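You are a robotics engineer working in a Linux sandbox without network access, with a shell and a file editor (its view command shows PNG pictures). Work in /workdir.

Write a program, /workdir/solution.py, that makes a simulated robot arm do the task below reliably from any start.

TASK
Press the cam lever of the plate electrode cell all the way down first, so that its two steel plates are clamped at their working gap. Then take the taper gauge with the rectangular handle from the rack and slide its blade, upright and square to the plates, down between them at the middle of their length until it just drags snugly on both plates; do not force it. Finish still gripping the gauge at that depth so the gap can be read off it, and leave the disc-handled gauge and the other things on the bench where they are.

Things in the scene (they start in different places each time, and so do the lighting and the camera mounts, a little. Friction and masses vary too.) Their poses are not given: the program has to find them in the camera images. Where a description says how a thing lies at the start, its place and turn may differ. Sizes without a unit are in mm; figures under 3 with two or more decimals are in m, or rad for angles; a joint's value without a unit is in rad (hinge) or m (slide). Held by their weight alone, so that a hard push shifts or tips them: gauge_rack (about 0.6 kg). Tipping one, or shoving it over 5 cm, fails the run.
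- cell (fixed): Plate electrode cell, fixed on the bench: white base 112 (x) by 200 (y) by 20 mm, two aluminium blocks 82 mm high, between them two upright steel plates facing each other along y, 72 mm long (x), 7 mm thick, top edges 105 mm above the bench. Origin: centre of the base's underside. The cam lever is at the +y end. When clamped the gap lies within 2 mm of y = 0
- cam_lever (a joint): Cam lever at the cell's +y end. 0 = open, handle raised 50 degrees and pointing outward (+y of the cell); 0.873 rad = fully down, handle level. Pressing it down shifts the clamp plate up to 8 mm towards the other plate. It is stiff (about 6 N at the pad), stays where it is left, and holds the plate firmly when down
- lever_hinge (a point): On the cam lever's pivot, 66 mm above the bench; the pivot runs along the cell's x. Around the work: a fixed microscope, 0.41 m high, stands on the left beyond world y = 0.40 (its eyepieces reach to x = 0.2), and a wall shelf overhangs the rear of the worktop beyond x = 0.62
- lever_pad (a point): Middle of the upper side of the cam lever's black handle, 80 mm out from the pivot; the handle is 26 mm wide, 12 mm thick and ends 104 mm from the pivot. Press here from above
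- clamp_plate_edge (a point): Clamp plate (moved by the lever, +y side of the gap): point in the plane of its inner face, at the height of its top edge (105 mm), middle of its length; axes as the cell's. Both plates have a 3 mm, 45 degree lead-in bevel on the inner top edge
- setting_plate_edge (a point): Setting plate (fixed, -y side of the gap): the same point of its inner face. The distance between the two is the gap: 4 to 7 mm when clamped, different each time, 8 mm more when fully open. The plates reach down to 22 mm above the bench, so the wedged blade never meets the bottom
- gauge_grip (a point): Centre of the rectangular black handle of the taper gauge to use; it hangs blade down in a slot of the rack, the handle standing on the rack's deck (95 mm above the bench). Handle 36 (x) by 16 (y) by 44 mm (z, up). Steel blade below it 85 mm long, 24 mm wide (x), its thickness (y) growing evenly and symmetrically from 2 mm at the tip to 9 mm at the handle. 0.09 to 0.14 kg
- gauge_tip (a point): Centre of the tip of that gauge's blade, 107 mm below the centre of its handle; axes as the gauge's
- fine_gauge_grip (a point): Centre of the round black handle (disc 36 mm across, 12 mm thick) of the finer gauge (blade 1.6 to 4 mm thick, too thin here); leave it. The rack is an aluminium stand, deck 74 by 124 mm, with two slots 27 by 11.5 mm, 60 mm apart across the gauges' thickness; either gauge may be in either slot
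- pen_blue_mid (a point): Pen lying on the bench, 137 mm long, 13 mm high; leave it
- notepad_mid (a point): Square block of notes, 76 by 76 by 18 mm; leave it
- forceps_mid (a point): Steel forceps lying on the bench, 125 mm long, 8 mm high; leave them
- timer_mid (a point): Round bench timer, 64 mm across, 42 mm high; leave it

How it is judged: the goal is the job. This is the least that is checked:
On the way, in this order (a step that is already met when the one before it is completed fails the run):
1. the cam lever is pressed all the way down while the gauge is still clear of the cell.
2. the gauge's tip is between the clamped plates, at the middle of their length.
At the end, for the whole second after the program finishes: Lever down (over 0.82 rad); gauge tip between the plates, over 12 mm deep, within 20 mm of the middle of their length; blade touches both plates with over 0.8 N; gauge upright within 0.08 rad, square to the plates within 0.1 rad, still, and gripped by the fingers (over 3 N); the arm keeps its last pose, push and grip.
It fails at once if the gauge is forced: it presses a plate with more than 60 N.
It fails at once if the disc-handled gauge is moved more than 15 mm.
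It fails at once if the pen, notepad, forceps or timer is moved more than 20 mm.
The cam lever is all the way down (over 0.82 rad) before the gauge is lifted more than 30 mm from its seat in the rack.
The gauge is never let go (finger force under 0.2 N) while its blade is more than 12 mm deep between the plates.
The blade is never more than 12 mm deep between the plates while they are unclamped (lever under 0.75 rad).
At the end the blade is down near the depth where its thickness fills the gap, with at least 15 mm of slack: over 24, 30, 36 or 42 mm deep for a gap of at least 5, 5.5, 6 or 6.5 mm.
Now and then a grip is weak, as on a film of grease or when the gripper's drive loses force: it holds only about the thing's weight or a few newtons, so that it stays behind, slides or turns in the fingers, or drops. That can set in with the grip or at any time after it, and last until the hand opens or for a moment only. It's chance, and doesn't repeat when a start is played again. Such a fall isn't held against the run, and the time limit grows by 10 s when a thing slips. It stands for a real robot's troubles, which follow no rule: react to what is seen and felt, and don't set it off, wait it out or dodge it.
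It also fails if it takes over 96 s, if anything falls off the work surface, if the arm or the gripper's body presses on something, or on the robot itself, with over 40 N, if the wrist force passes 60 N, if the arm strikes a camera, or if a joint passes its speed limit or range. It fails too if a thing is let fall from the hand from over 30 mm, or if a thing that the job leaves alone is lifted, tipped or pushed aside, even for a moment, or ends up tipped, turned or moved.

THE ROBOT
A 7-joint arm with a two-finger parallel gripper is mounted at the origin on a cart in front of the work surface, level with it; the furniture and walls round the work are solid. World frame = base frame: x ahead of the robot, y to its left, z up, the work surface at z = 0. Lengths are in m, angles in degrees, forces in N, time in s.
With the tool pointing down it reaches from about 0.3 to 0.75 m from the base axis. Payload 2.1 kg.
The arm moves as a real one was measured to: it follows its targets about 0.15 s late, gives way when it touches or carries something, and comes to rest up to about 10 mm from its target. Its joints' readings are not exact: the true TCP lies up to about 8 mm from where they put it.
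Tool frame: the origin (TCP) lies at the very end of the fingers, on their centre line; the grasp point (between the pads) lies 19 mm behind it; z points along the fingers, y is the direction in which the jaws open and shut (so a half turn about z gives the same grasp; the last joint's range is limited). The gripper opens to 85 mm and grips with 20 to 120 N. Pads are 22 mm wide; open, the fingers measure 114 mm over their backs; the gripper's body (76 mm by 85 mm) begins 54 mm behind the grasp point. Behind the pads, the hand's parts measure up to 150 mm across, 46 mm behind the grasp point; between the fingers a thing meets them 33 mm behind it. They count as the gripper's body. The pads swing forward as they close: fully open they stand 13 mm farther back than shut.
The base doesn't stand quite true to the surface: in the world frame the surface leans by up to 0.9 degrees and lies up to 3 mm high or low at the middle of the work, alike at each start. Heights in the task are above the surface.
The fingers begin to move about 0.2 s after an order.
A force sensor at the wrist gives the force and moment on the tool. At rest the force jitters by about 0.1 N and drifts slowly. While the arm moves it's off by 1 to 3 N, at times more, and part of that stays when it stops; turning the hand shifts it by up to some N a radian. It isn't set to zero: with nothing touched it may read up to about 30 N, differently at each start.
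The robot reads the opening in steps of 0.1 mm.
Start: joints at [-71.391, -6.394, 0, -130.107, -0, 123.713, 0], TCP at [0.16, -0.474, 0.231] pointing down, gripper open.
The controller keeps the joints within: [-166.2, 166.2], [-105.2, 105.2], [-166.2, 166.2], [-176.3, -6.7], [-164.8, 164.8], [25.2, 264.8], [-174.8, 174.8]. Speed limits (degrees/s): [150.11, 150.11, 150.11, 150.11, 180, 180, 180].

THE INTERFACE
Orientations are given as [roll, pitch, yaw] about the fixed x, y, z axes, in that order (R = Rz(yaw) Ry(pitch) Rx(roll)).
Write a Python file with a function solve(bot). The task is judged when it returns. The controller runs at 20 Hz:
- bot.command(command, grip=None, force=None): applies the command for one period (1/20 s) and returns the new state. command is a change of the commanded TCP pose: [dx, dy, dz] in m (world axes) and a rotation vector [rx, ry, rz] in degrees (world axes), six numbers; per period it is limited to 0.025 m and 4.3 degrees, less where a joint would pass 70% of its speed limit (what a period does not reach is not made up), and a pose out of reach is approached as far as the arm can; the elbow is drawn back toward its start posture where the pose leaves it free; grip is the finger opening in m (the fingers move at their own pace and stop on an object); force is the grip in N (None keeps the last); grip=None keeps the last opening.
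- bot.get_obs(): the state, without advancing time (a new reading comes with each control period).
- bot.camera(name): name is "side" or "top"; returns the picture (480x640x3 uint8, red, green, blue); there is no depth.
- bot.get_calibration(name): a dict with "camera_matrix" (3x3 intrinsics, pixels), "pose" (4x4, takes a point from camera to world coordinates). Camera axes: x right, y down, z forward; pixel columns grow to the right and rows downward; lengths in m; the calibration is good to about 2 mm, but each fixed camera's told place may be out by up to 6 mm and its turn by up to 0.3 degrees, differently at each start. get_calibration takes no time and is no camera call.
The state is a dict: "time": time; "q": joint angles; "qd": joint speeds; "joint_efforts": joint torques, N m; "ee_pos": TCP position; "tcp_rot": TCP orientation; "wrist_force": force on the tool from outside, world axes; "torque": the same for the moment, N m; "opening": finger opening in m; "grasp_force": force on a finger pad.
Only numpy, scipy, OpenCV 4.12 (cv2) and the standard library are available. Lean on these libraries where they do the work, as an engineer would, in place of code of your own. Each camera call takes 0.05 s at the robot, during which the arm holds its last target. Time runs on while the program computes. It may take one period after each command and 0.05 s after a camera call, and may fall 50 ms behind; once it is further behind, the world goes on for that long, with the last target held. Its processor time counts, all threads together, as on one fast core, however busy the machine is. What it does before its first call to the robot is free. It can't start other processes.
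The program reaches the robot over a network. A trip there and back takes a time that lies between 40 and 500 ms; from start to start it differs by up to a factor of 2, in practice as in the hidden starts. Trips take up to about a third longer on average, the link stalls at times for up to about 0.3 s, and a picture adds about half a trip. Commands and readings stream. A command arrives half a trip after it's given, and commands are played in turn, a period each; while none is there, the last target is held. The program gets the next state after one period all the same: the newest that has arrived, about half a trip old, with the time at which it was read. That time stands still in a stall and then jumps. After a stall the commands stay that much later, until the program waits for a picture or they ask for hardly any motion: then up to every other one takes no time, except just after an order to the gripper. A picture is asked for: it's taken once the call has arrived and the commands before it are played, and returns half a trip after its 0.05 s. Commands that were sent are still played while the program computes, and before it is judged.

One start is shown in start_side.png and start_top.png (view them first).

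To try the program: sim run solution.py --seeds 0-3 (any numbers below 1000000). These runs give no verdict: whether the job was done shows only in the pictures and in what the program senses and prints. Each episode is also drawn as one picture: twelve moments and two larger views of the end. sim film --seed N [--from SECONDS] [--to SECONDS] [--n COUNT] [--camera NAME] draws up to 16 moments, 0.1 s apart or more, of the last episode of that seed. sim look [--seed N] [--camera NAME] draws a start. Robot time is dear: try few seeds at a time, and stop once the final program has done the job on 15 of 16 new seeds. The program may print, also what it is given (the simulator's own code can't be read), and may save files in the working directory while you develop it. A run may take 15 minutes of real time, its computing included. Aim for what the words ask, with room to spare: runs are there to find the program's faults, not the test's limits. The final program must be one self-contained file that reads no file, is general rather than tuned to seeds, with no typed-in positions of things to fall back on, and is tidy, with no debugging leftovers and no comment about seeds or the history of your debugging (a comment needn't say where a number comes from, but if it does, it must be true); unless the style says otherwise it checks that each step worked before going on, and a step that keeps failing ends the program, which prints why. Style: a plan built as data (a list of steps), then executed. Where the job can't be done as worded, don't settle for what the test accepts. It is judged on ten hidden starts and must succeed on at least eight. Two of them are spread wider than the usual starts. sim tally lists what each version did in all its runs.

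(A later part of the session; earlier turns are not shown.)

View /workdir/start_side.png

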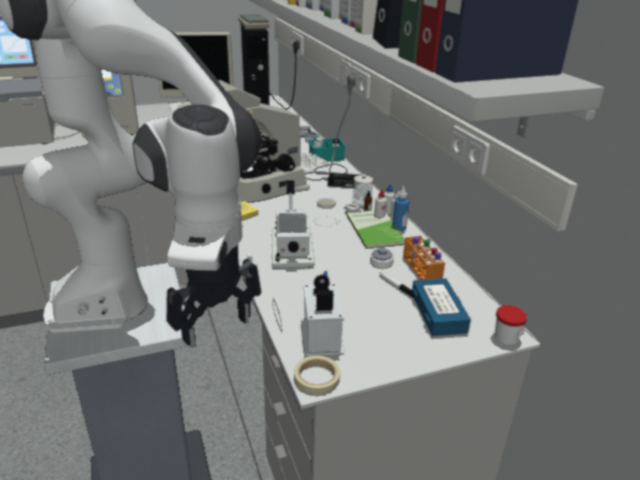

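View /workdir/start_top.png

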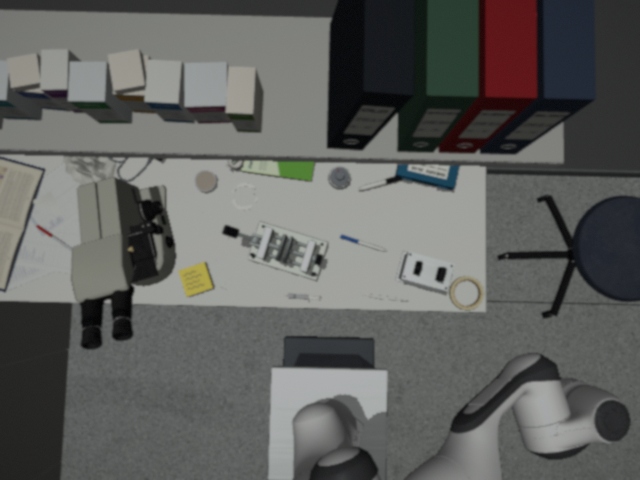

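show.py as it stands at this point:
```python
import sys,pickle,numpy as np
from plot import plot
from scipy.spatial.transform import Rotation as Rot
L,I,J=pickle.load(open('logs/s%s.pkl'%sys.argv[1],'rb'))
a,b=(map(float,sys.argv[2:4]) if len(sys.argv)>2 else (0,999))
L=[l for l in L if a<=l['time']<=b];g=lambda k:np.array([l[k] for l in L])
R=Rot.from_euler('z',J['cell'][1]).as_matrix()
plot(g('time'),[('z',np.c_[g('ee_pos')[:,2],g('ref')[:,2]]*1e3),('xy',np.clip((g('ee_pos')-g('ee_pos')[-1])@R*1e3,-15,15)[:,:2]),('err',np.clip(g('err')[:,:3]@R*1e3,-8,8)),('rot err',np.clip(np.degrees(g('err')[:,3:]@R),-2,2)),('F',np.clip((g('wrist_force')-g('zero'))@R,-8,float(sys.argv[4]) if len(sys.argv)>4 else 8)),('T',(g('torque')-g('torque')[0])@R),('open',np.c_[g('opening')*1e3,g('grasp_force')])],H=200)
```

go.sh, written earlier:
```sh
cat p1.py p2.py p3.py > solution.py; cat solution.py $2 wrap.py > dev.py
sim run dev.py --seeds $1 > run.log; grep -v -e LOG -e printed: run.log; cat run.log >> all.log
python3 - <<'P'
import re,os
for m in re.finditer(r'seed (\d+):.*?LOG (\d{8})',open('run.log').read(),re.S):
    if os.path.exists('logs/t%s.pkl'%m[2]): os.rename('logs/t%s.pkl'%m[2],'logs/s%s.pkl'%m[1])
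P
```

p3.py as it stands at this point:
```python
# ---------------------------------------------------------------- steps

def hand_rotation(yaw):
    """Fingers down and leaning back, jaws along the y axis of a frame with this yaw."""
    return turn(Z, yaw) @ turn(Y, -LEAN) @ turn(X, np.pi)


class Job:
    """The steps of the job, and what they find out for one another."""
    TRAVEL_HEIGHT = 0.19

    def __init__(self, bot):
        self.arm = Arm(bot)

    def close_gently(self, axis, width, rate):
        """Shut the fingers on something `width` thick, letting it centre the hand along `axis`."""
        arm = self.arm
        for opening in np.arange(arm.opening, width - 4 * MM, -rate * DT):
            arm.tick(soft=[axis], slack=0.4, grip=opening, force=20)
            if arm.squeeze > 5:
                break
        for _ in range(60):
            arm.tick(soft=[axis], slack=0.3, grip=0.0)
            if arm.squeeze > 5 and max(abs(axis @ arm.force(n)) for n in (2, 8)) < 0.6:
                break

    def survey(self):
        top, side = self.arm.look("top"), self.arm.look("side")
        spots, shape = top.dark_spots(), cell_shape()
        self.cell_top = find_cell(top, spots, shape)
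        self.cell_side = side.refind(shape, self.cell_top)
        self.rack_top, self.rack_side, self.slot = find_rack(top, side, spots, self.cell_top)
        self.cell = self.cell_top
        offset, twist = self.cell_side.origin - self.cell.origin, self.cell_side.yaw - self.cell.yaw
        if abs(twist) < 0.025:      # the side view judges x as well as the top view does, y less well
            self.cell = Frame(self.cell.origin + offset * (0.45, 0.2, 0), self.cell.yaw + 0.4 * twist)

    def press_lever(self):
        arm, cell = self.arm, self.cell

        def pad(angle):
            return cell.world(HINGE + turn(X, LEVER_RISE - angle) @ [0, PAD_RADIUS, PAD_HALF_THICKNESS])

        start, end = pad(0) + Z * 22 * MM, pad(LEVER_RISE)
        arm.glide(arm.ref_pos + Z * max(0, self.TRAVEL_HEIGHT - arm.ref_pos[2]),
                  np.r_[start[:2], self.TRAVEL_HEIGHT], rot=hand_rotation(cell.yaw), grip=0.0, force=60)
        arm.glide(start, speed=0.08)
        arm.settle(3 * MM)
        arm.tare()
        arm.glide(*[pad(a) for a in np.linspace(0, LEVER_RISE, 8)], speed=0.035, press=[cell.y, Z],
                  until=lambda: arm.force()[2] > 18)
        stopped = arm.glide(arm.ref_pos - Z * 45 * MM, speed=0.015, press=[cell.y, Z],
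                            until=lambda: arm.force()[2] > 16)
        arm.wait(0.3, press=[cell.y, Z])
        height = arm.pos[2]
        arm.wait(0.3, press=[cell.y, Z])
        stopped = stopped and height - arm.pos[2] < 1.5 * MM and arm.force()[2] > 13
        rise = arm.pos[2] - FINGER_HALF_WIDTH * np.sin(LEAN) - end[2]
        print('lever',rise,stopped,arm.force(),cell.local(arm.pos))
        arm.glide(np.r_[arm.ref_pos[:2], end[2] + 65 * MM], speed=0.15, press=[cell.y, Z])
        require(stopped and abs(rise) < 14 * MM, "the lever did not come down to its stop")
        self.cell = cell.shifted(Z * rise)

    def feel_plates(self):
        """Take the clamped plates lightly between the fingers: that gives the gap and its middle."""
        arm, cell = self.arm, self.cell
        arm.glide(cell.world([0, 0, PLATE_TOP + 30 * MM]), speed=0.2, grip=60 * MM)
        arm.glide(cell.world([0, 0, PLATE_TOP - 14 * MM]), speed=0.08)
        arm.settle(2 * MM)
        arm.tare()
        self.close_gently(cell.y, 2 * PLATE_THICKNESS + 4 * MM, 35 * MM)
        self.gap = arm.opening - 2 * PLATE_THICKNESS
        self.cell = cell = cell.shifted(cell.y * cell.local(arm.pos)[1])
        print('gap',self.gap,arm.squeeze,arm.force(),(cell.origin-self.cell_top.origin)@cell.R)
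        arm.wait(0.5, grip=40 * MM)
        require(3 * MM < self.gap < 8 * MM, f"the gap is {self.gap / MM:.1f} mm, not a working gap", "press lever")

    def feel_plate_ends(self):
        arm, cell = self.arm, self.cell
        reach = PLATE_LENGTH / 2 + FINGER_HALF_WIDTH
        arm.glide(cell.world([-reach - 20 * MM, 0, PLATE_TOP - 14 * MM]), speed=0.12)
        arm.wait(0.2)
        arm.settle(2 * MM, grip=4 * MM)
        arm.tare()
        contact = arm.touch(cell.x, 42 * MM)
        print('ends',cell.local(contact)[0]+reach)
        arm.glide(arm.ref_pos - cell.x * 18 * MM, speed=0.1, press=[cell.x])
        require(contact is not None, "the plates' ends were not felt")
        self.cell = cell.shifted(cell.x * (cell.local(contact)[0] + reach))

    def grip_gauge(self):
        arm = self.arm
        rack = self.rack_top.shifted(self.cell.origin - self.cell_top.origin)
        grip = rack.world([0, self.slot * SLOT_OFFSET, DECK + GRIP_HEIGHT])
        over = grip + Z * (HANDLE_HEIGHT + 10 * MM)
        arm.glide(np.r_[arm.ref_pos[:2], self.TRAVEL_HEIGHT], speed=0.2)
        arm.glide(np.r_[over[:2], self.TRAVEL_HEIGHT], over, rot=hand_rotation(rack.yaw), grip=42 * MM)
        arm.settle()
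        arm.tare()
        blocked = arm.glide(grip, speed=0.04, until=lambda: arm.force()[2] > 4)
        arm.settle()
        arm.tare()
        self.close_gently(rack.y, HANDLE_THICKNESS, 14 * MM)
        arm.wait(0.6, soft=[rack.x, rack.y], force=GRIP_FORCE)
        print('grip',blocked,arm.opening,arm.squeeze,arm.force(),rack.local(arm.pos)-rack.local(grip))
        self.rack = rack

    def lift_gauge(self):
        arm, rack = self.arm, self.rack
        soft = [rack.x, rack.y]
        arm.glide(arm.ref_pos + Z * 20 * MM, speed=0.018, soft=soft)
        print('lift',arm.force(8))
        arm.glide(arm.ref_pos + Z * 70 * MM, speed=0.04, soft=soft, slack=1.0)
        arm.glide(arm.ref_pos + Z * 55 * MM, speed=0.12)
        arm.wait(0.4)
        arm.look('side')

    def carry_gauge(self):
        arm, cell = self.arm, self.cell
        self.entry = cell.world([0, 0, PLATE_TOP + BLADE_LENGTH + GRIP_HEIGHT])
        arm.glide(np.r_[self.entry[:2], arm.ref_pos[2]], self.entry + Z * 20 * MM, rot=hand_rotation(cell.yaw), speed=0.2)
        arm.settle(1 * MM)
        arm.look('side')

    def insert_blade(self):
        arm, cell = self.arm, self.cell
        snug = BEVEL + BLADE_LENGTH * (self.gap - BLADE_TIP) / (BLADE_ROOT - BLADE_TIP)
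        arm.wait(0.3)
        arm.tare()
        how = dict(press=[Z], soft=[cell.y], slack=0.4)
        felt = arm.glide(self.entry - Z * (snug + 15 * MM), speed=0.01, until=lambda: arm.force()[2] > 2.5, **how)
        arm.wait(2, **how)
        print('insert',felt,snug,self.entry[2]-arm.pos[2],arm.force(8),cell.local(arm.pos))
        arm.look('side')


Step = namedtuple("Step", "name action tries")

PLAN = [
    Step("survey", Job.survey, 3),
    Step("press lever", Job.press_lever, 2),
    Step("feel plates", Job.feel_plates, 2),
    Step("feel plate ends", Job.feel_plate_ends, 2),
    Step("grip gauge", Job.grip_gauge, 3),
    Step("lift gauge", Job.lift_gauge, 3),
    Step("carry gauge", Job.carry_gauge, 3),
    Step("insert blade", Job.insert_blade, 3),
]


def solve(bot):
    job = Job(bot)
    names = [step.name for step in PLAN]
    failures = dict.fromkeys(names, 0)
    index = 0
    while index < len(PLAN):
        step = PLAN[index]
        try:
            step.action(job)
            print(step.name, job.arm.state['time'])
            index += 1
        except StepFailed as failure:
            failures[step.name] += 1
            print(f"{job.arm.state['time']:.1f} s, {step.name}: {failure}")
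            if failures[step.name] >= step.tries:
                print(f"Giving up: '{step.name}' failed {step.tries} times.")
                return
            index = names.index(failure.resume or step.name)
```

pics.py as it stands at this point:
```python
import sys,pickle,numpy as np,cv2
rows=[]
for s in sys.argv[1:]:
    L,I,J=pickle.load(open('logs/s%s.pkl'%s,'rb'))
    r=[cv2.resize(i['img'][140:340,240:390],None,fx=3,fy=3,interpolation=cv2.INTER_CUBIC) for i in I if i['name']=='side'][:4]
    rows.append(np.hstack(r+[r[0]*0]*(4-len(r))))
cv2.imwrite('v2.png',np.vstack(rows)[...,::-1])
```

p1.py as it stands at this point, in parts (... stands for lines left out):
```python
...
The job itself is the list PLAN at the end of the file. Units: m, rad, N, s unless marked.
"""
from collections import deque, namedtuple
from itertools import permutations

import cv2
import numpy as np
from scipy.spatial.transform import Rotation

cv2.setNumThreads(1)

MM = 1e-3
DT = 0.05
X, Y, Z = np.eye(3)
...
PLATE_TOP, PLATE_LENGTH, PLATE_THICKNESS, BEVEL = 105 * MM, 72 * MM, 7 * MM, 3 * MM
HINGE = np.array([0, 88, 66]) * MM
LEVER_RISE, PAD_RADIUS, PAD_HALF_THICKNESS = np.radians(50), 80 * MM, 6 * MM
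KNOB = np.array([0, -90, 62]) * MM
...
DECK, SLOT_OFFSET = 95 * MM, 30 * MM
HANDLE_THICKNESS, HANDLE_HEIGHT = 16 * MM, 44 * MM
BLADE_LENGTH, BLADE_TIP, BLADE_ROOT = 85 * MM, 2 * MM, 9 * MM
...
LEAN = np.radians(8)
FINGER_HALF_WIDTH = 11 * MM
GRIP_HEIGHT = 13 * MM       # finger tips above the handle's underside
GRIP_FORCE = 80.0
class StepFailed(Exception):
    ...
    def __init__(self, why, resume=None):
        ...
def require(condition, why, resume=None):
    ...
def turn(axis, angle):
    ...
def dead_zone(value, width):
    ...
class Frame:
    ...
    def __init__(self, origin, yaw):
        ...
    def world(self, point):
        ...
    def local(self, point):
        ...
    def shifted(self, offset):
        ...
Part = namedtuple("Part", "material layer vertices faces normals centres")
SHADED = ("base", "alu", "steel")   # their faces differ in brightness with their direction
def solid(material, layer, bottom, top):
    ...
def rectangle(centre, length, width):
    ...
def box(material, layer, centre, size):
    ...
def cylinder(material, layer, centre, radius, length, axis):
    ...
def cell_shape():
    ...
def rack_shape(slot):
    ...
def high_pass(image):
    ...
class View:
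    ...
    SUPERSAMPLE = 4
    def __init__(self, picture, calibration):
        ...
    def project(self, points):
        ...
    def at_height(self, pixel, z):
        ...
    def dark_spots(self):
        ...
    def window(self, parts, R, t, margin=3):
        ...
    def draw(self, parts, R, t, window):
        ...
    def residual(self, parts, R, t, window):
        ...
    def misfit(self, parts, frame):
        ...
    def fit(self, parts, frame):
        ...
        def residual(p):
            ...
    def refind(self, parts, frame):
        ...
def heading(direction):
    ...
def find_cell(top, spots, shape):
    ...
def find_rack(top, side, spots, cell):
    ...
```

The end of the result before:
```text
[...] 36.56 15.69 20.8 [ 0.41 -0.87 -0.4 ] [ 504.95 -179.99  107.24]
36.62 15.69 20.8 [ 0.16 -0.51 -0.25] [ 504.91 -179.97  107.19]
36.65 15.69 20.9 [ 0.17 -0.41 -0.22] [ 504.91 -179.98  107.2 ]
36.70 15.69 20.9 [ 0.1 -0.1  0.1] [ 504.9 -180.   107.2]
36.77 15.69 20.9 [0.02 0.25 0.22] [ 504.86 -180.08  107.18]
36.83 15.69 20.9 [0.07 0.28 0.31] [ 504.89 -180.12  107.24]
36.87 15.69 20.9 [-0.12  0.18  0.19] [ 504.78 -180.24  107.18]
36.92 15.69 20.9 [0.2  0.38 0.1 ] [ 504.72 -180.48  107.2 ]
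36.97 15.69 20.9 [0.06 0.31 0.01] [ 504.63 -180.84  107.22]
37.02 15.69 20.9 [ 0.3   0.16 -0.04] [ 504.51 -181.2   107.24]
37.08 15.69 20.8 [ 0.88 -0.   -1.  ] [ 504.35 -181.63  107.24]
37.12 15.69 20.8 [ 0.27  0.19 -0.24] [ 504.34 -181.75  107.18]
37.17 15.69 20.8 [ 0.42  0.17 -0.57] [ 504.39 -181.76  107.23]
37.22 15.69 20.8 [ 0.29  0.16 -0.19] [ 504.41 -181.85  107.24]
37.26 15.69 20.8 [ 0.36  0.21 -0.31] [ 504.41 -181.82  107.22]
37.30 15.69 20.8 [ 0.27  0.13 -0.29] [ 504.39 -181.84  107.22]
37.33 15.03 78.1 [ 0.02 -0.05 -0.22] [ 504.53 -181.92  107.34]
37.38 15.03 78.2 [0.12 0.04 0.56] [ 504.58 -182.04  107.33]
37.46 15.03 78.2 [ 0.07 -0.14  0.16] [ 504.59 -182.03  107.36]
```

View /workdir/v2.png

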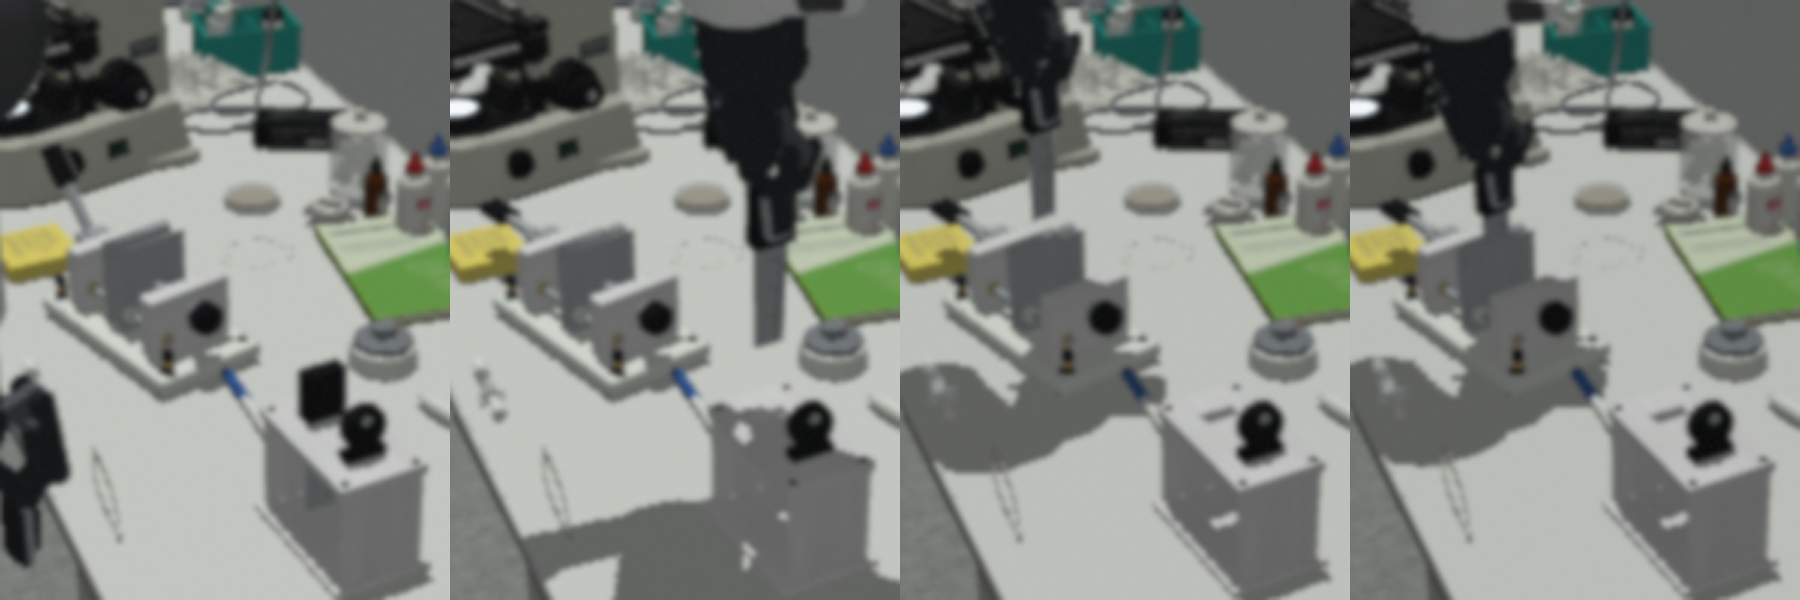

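```bash
cd /workdir; cat >> p1.py <<'E'
def find_blade(view, before, frame):
    """Where the hanging blade is, given a frame at which its tip is expected.

    The blade is laid over an earlier picture from the same camera and moved in its own plane until
    the two agree best. Returns the tip's shift along x and z and the turn about y, or None.
    """
    outline = np.array([[-12, 0, 0], [12, 0, 0], [12, 0, 72], [-12, 0, 72]]) * MM
    bounds = view.project(frame.world(np.array([[x, 0, z] for x in (-55, 55) for z in (-45, 90)]) * MM))
    (u0, v0), (u1, v1) = np.maximum(bounds.min(0).astype(int), 0), bounds.max(0).astype(int) + 1
    now, then = (np.sqrt(v.picture[v0:v1, u0:u1].astype(np.float32)) for v in (view, before))
    then *= np.median(now / (then + 0.1))
    change, ground = now - then, high_pass(now - then)
    h, w, _ = now.shape

    def cover(pose):
        corners = frame.world(outline @ turn(Y, pose[2]).T + (pose[0], 0, pose[1]))
        canvas = np.zeros((h * 4, w * 4), np.uint8)
        pixels = np.round(((view.project(corners) - (u0, v0) + 0.5) * 4 - 0.5) * 16).astype(np.int32)
        cv2.fillConvexPoly(canvas, pixels, 255, cv2.LINE_8, 4)
        small = cv2.resize(canvas, (w, h), interpolation=cv2.INTER_AREA)
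        return cv2.GaussianBlur(small.astype(np.float32) / 255, (0, 0), 0.9)[..., None]

    def gain(pose):
        """How much better the picture is explained with the blade than without it."""
        alpha = cover(pose)
        core = alpha ** 4
        colour = (now * core).sum((0, 1)) / (core.sum() + 1e-6)
        left = high_pass(change - alpha * (colour - then))
        return float(np.log1p(ground ** 2 / 0.25).sum() - np.log1p(left ** 2 / 0.25).sum())

    starts = [np.array([x * MM, z * MM, tilt]) for x in range(-24, 25, 6) for z in (-24, -8, 8)
              for tilt in (-0.25, 0, 0.25)]
    start = max(starts, key=gain)
    simplex = start + np.vstack([np.zeros(3), np.diag([3 * MM, 8 * MM, 0.1])])
    best = minimize(lambda pose: -gain(pose), start, method="Nelder-Mead",
                    options=dict(initial_simplex=simplex, maxfev=110, xatol=0.3 * MM, fatol=1.0))
    return best.x, -best.fun


E
sed -i 's/^from scipy.spatial/from scipy.optimize import minimize\nfrom scipy.spatial/' p1.py
python3 - <<'E'
s=open('p3.py').read()
s=s.replace("""        for opening in np.arange(arm.opening, width - 4 * MM, -rate * DT):
            arm.tick(soft=[axis], slack=0.4, grip=opening, force=20)
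            if arm.squeeze > 5:
                break
        for _ in range(60):
            arm.tick(soft=[axis], slack=0.3, grip=0.0)
            if arm.squeeze > 5 and max(abs(axis @ arm.force(n)) for n in (2, 8)) < 0.6:
                break
""","""        opening = arm.opening
        while opening > width - 3 * MM and arm.squeeze < 8:
            opening -= rate * DT * (0.25 if abs(axis @ arm.force()) > 0.6 else 1)
            arm.tick(soft=[axis], slack=0.3, grip=opening, force=20)
        for i in range(40):
            arm.tick(soft=[axis], slack=0.4, grip=0.0)
            if i >= 8 and max(abs(axis @ arm.force(n)) for n in (2, 8)) < 0.7:
                break
""").replace("HANDLE_THICKNESS, 14 * MM)","HANDLE_THICKNESS, 10 * MM)").replace("arm.wait(2, **how)","arm.wait(1.5, press=[X,Y,Z])")
open('p3.py','w').write(s)
E
bash go.sh 1-6; sim tally; python3 pics.py 1 2 3
cat > t5.py <<'E'
exec(open('p1.py').read())
import sys,pickle,time
np.set_printoptions(precision=1,suppress=True)
for s in sys.argv[1:]:
    L,I,J=pickle.load(open('logs/s%s.pkl'%s,'rb'));F={k:Frame(*v) for k,v in J.items() if isinstance(v,tuple)}
    S=[i for i in I if i['name']=='side'];V=[View(i['img'],i['cal']) for i in S]
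    for i,v in zip(S[1:3],V[1:3]):
        o=i['obs'];p=F['cell_side'].world(F['cell'].local(o['ee_pos']-Z*.098));t=time.process_time()
        x,g=find_blade(v,V[0],Frame(p,np.radians(o['tcp_rot'][2])))
        print(s,x*[1e3,1e3,57.3],'%.0f %.2fs'%(g,time.process_time()-t),end=' | ')
    r=V[-1].fit([p for i,p in enumerate(rack_shape(J['slot'])) if i!=2],F['rack_side']);print('rack moved',(r.origin-F['rack_side'].origin)[:2]*1e3)
E
OMP_NUM_THREADS=1 python3 t5.py 0 1 2 3 4 5 6
```

View /workdir/v2.png

```text
seed 1: ran (58.88 s, 0.46 s of it while the program computed)
  peaks (forces smoothed over 0.04 s; joint_speed as a share of its limit): {'wrist_N': 23.26, 'joint_speed': 0.24}
    survey 0.0
    lever -0.00024765258823632175 True [-6.8034 -2.1786 22.2689] [0.0001 0.1684 0.0733]
    press lever 12.6917
    gap 0.004886 20.747731626033783 [ 2.6611  0.2714 -2.8843] [ 0.0029 -0.0053 -0.0002]
    feel plates 19.1
    ends 0.00792723329362971
    feel plate ends 24.8333
    grip False 0.015029 77.966548204422 [ 0.2395 -0.0408  0.6327] [ 0.0001 -0.0052  0.0003]
    grip gauge 37.8917
    lift [-0.0732  0.1636 -1.3555]
    lift gauge 43.25
    carry gauge 47.475
    insert False 0.03804428571428571 0.04866326836750448 [-1.085  -0.8681  3.5274] [ 0.0006 -0.0008  0.1543]
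    insert blade 57.15
seed 2: ran (58.93 s, 0.47 s of it while the program computed)
  peaks (forces smoothed over 0.04 s; joint_speed as a share of its limit): {'wrist_N': 24.79, 'joint_speed': 0.28}
    survey 0.0
    lever 0.0004239240466433897 True [-4.3441 -5.3177 23.9131] [0.0004 0.165  0.074 ]
    press lever 13.075
    gap 0.004221000000000001 21.167982816696167 [-0.1845  0.4098  1.498 ] [-0.0017 -0.      0.0004]
    feel plates 18.8583
    ends 0.001303279389256784
    feel plate ends 24.8583
    grip False 0.014896000000000001 81.09106779098511 [ 0.1001  0.1429 -1.4169] [-0.0003 -0.0023  0.0001]
    grip gauge 37.3833
    lift [-0.3303  0.1003 -1.7734]
    lift gauge 42.725
    carry gauge 47.8583
    insert False 0.02996928571428572 0.04047778203523833 [-1.1134 -0.8833  3.6663] [ 0.0007 -0.0007  0.1625]
    insert blade 56.9
seed 3: ran (64.69 s, 0.38 s of it while the program computed)
  peaks (forces smoothed over 0.04 s; joint_speed as a share of its limit): {'wrist_N': 24.43, 'joint_speed': 0.28}
    survey 0.0
    lever -0.0005037293825973232 True [-7.0276 -3.0256 23.2922] [0.     0.1692 0.073 ]
    press lever 13.2917
    gap 0.004088 21.326207220554352 [ 4.9224 -2.4493 -2.4382] [-0.0005  0.0067 -0.0005]
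    feel plates 20.6
    ends 0.0070846270994784424
    feel plate ends 27.8167
    grip False 0.014896000000000001 78.45765352249146 [0.3072 0.1785 1.1863] [ 0.0003 -0.0027  0.0006]
    grip gauge 43.3417
    lift [-0.0146 -0.0038 -1.1013]
    lift gauge 48.6917
    carry gauge 53.7333
    insert False 0.028354285714285707 0.03802204071019952 [-0.9116 -0.8131  4.0222] [ 0.0007 -0.0011  0.165 ]
    insert blade 62.6667
seed 4: ran (62.58 s, 0.42 s of it while the program computed)
  peaks (forces smoothed over 0.04 s; joint_speed as a share of its limit): {'wrist_N': 25.58, 'joint_speed': 0.3}
    survey 0.0
    lever -0.00036618259162705946 True [-8.2353 -3.3744 24.0712] [-0.0004  0.1668  0.0732]
    press lever 13.6417
    gap 0.005817000000000001 21.58200055360794 [-0.2578 -0.2493  0.1032] [ 0.0002  0.0007 -0.0004]
    feel plates 20.25
    ends 0.010747908600439213
    feel plate ends 26.1917
    grip False 0.014896000000000001 78.138667345047 [0.1521 0.1052 2.1268] [ 0.0003 -0.0056  0.0002]
    grip gauge 39.775
    lift [-0.2606 -0.2407 -1.2862]
    lift gauge 45.1417
    carry gauge 49.7583
    insert False 0.04934928571428572 0.05955602168519614 [-0.9874 -0.7818  3.756 ] [ 0.0006 -0.0006  0.1434]
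    insert blade 60.6417
seed 5: ran (58.46 s, 0.51 s of it while the program computed)
  peaks (forces smoothed over 0.04 s; joint_speed as a share of its limit): {'wrist_N': 23.64, 'joint_speed': 0.24}
    survey 0.0
    lever 0.0007848174023533522 True [-7.5215 -1.1809 22.5681] [0.0001 0.1693 0.0743]
    press lever 12.9667
    gap 0.004886 21.52897596359253 [-0.4628 -0.1345 -0.2777] [-0.0007  0.0018  0.0008]
    feel plates 19.9583
    ends 0.006700225356579985
    feel plate ends 25.65
    grip False 0.014896000000000001 78.00834774971008 [-0.4761 -0.0229  1.1321] [ 0.0004 -0.0048  0.0005]
    grip gauge 37.1917
    lift [-0.0423 -0.4044 -1.467 ]
    lift gauge 42.65
    carry gauge 46.7833
    insert False 0.03804428571428571 0.04728770701686641 [-1.2711 -0.7277  4.3895] [ 0.0006 -0.0007  0.1557]
    insert blade 56.4667
seed 6: ran (60.95 s, 0.74 s of it while the program computed)
  peaks (forces smoothed over 0.04 s; joint_speed as a share of its limit): {'wrist_N': 24.36, 'joint_speed': 0.26}
    survey 0.0
    lever -0.00012962440686874188 True [-7.2639 -4.4981 23.0725] [-0.0002  0.1669  0.0734]
    press lever 13.0917
    gap 0.0036889999999999996 20.3541898727417 [ 0.3603 -0.3779 -0.8011] [ 0.0022  0.004  -0.0001]
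    feel plates 19.725
    ends 0.00394201241540721
    feel plate ends 25.2417
    grip False 0.015029 78.87660026550293 [-0.211  -0.2961  0.3135] [ 0.0005 -0.0038  0.0004]
    grip gauge 38.9833
    lift [-0.0882 -0.0375 -1.2232]
    lift gauge 44.3167
    carry gauge 50.75
    insert True 0.023509285714285705 0.03363733086845255 [-0.7579 -0.7676  3.8366] [ 0.0008 -0.0011  0.1694]
    insert blade 59.1833
seed 1 drawn, picture: /workdir/pics/film_22_1.png
seed 2 drawn, picture: /workdir/pics/film_22_2.png
seed 3 drawn, picture: /workdir/pics/film_22_3.png
seed 4 drawn, picture: /workdir/pics/film_22_4.png
seed 5 drawn, picture: /workdir/pics/film_22_5.png
seed 6 drawn, picture: /workdir/pics/film_22_6.png
6 run
version 1, grab.py: 1 runs, on seeds 0; peak wrist force 0 N, highest fall 0 mm, largest shift of a thing to be left alone 0 mm
version 2, grab.py: 13 runs, on seeds 1-13; peak wrist force 0 N, highest fall 0 mm, largest shift of a thing to be left alone 0 mm
version 3, exp1.py: 1 runs, on seeds 0; peak wrist force 1 N, highest fall 0 mm, largest shift of a thing to be left alone 0 mm
version 4, dev.py: 1 runs, on seeds 0; peak wrist force 29 N, highest fall 0 mm, largest shift of a thing to be left alone 3 mm
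version 5, dev.py: 6 runs, on seeds 1-6; peak wrist force 26 N, highest fall 0 mm, largest shift of a thing to be left alone 2 mm
The program as it stands hasn't run.
0 [-1.4  5.  -0.3] 1072 0.04s | 0 [-0.9  1.7  2.4] 710 0.03s | rack moved [-0.7  3.4]
1 [ 0.3  5.9 -0.9] 708 0.04s | 1 [ 1.6  2.1 -1. ] 773 0.03s | rack moved [0.1 0.3]
2 [0.9 4.6 0.7] 1122 0.04s | 2 [ 1.7 14.  -7.1] 888 0.03s | rack moved [0.1 1.7]
3 [-3.9  9.4 -0.4] 1258 0.04s | 3 [-2.4  0.7 -0.8] 1106 0.03s | rack moved [0.2 2.3]
4 [-1.9  5.4  0.7] 1002 0.04s | 4 [-1.8 15.8 -0.5] 724 0.03s | rack moved [0.1 0. ]
5 [0.4 3.8 1.1] 1295 0.04s | 5 [ 1.1  2.9 -1. ] 926 0.03s | rack moved [0.1 0.7]
6 [-5.5  7.5 -1.2] 933 0.04s | 6 [-4.3  2.9  0.1] 595 0.03s | rack moved [-0.2  1.4]
```

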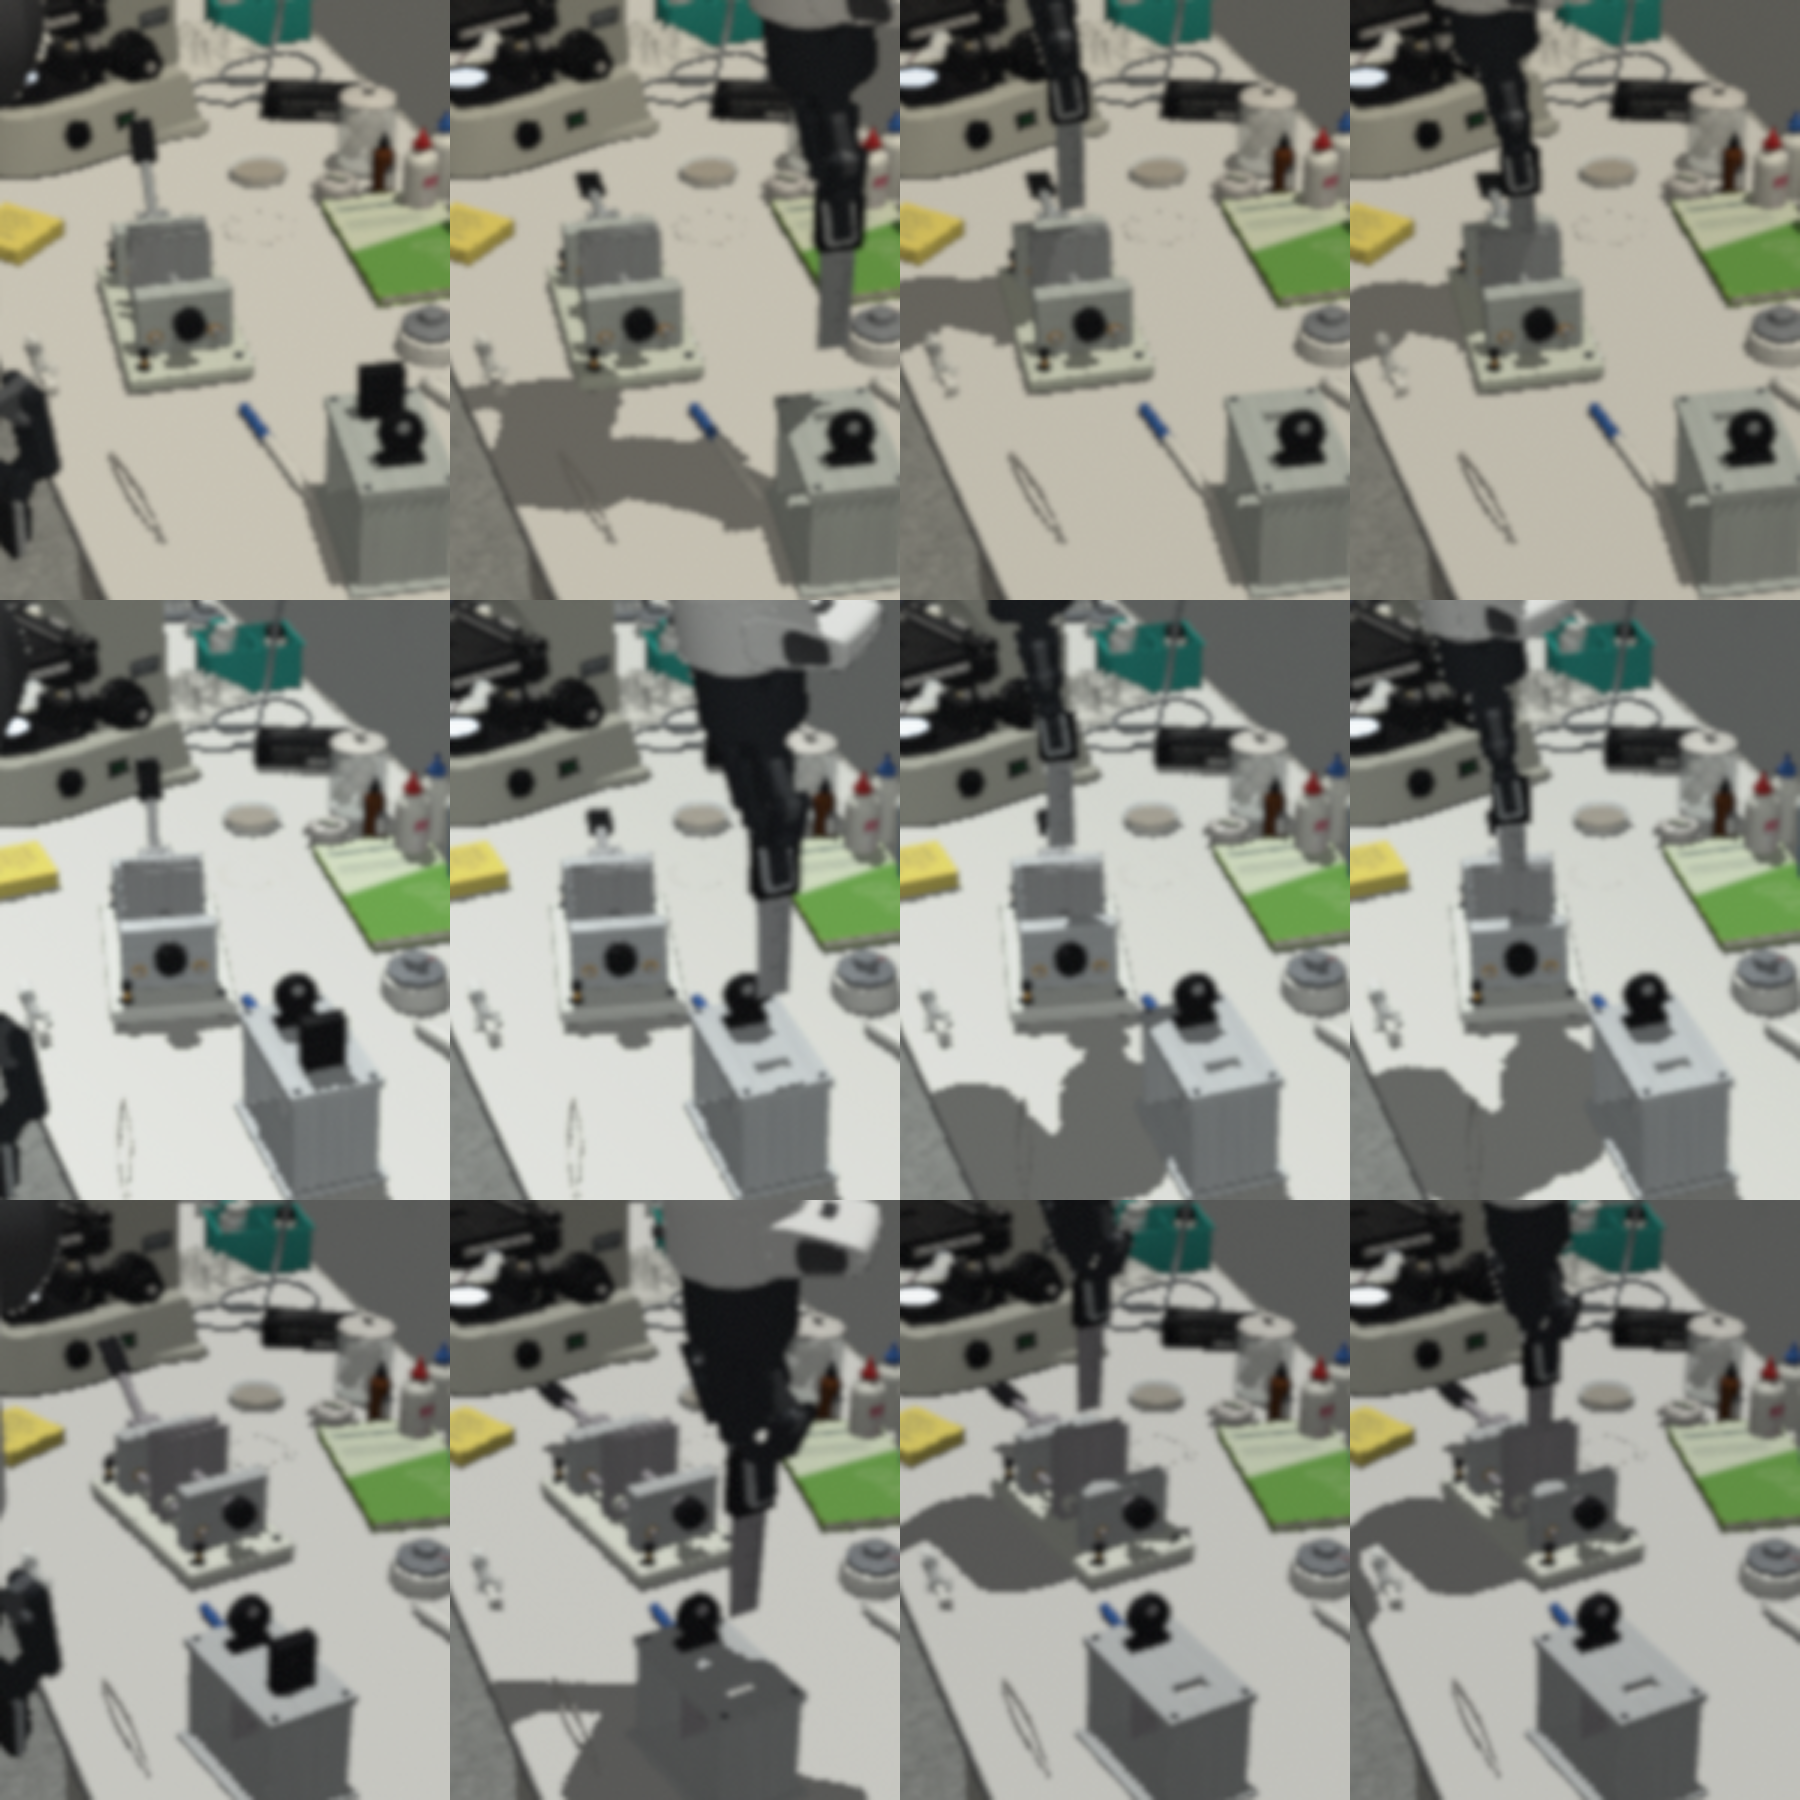

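```bash
cd /workdir; cat > t6.py <<'E'
exec(open('p1.py').read())
import sys,pickle
rows=[[],[]]
for s in sys.argv[2:]:
    L,I,J=pickle.load(open('logs/s%s.pkl'%s,'rb'));F={k:Frame(*v) for k,v in J.items() if isinstance(v,tuple)}
    S=[i for i in I if i['name']=='side'];i=S[int(sys.argv[1])];v=View(i['img'],i['cal']);o=i['obs']
    f=Frame(F['cell_side'].world(F['cell'].local(o['ee_pos'])),np.radians(o['tcp_rot'][2]))
    x,z=np.meshgrid(np.arange(-30,30,.25),np.arange(60,-110,-.25))
    y=np.where(z>-5,-21,-3)
    uv=v.project(f.world(np.stack([x,y,z],-1)*MM)).astype(np.float32)
    im=(np.sqrt(cv2.remap(v.picture,uv[...,0],uv[...,1],cv2.INTER_CUBIC)/255.)*255).astype(np.uint8)
    for k in(-20,-10,0,10,20): im[::6,120+4*k]=(255,0,0)
    im[240,::4]=(255,255,0)
    rows[0].append(im)
cv2.imwrite('v2.png',np.hstack(rows[0])[...,::-1])
E
python3 t6.py 2 0 1 2 3 4 5 6; python3 show.py 3 17 47
```

View /workdir/v2.png

View /workdir/v.png

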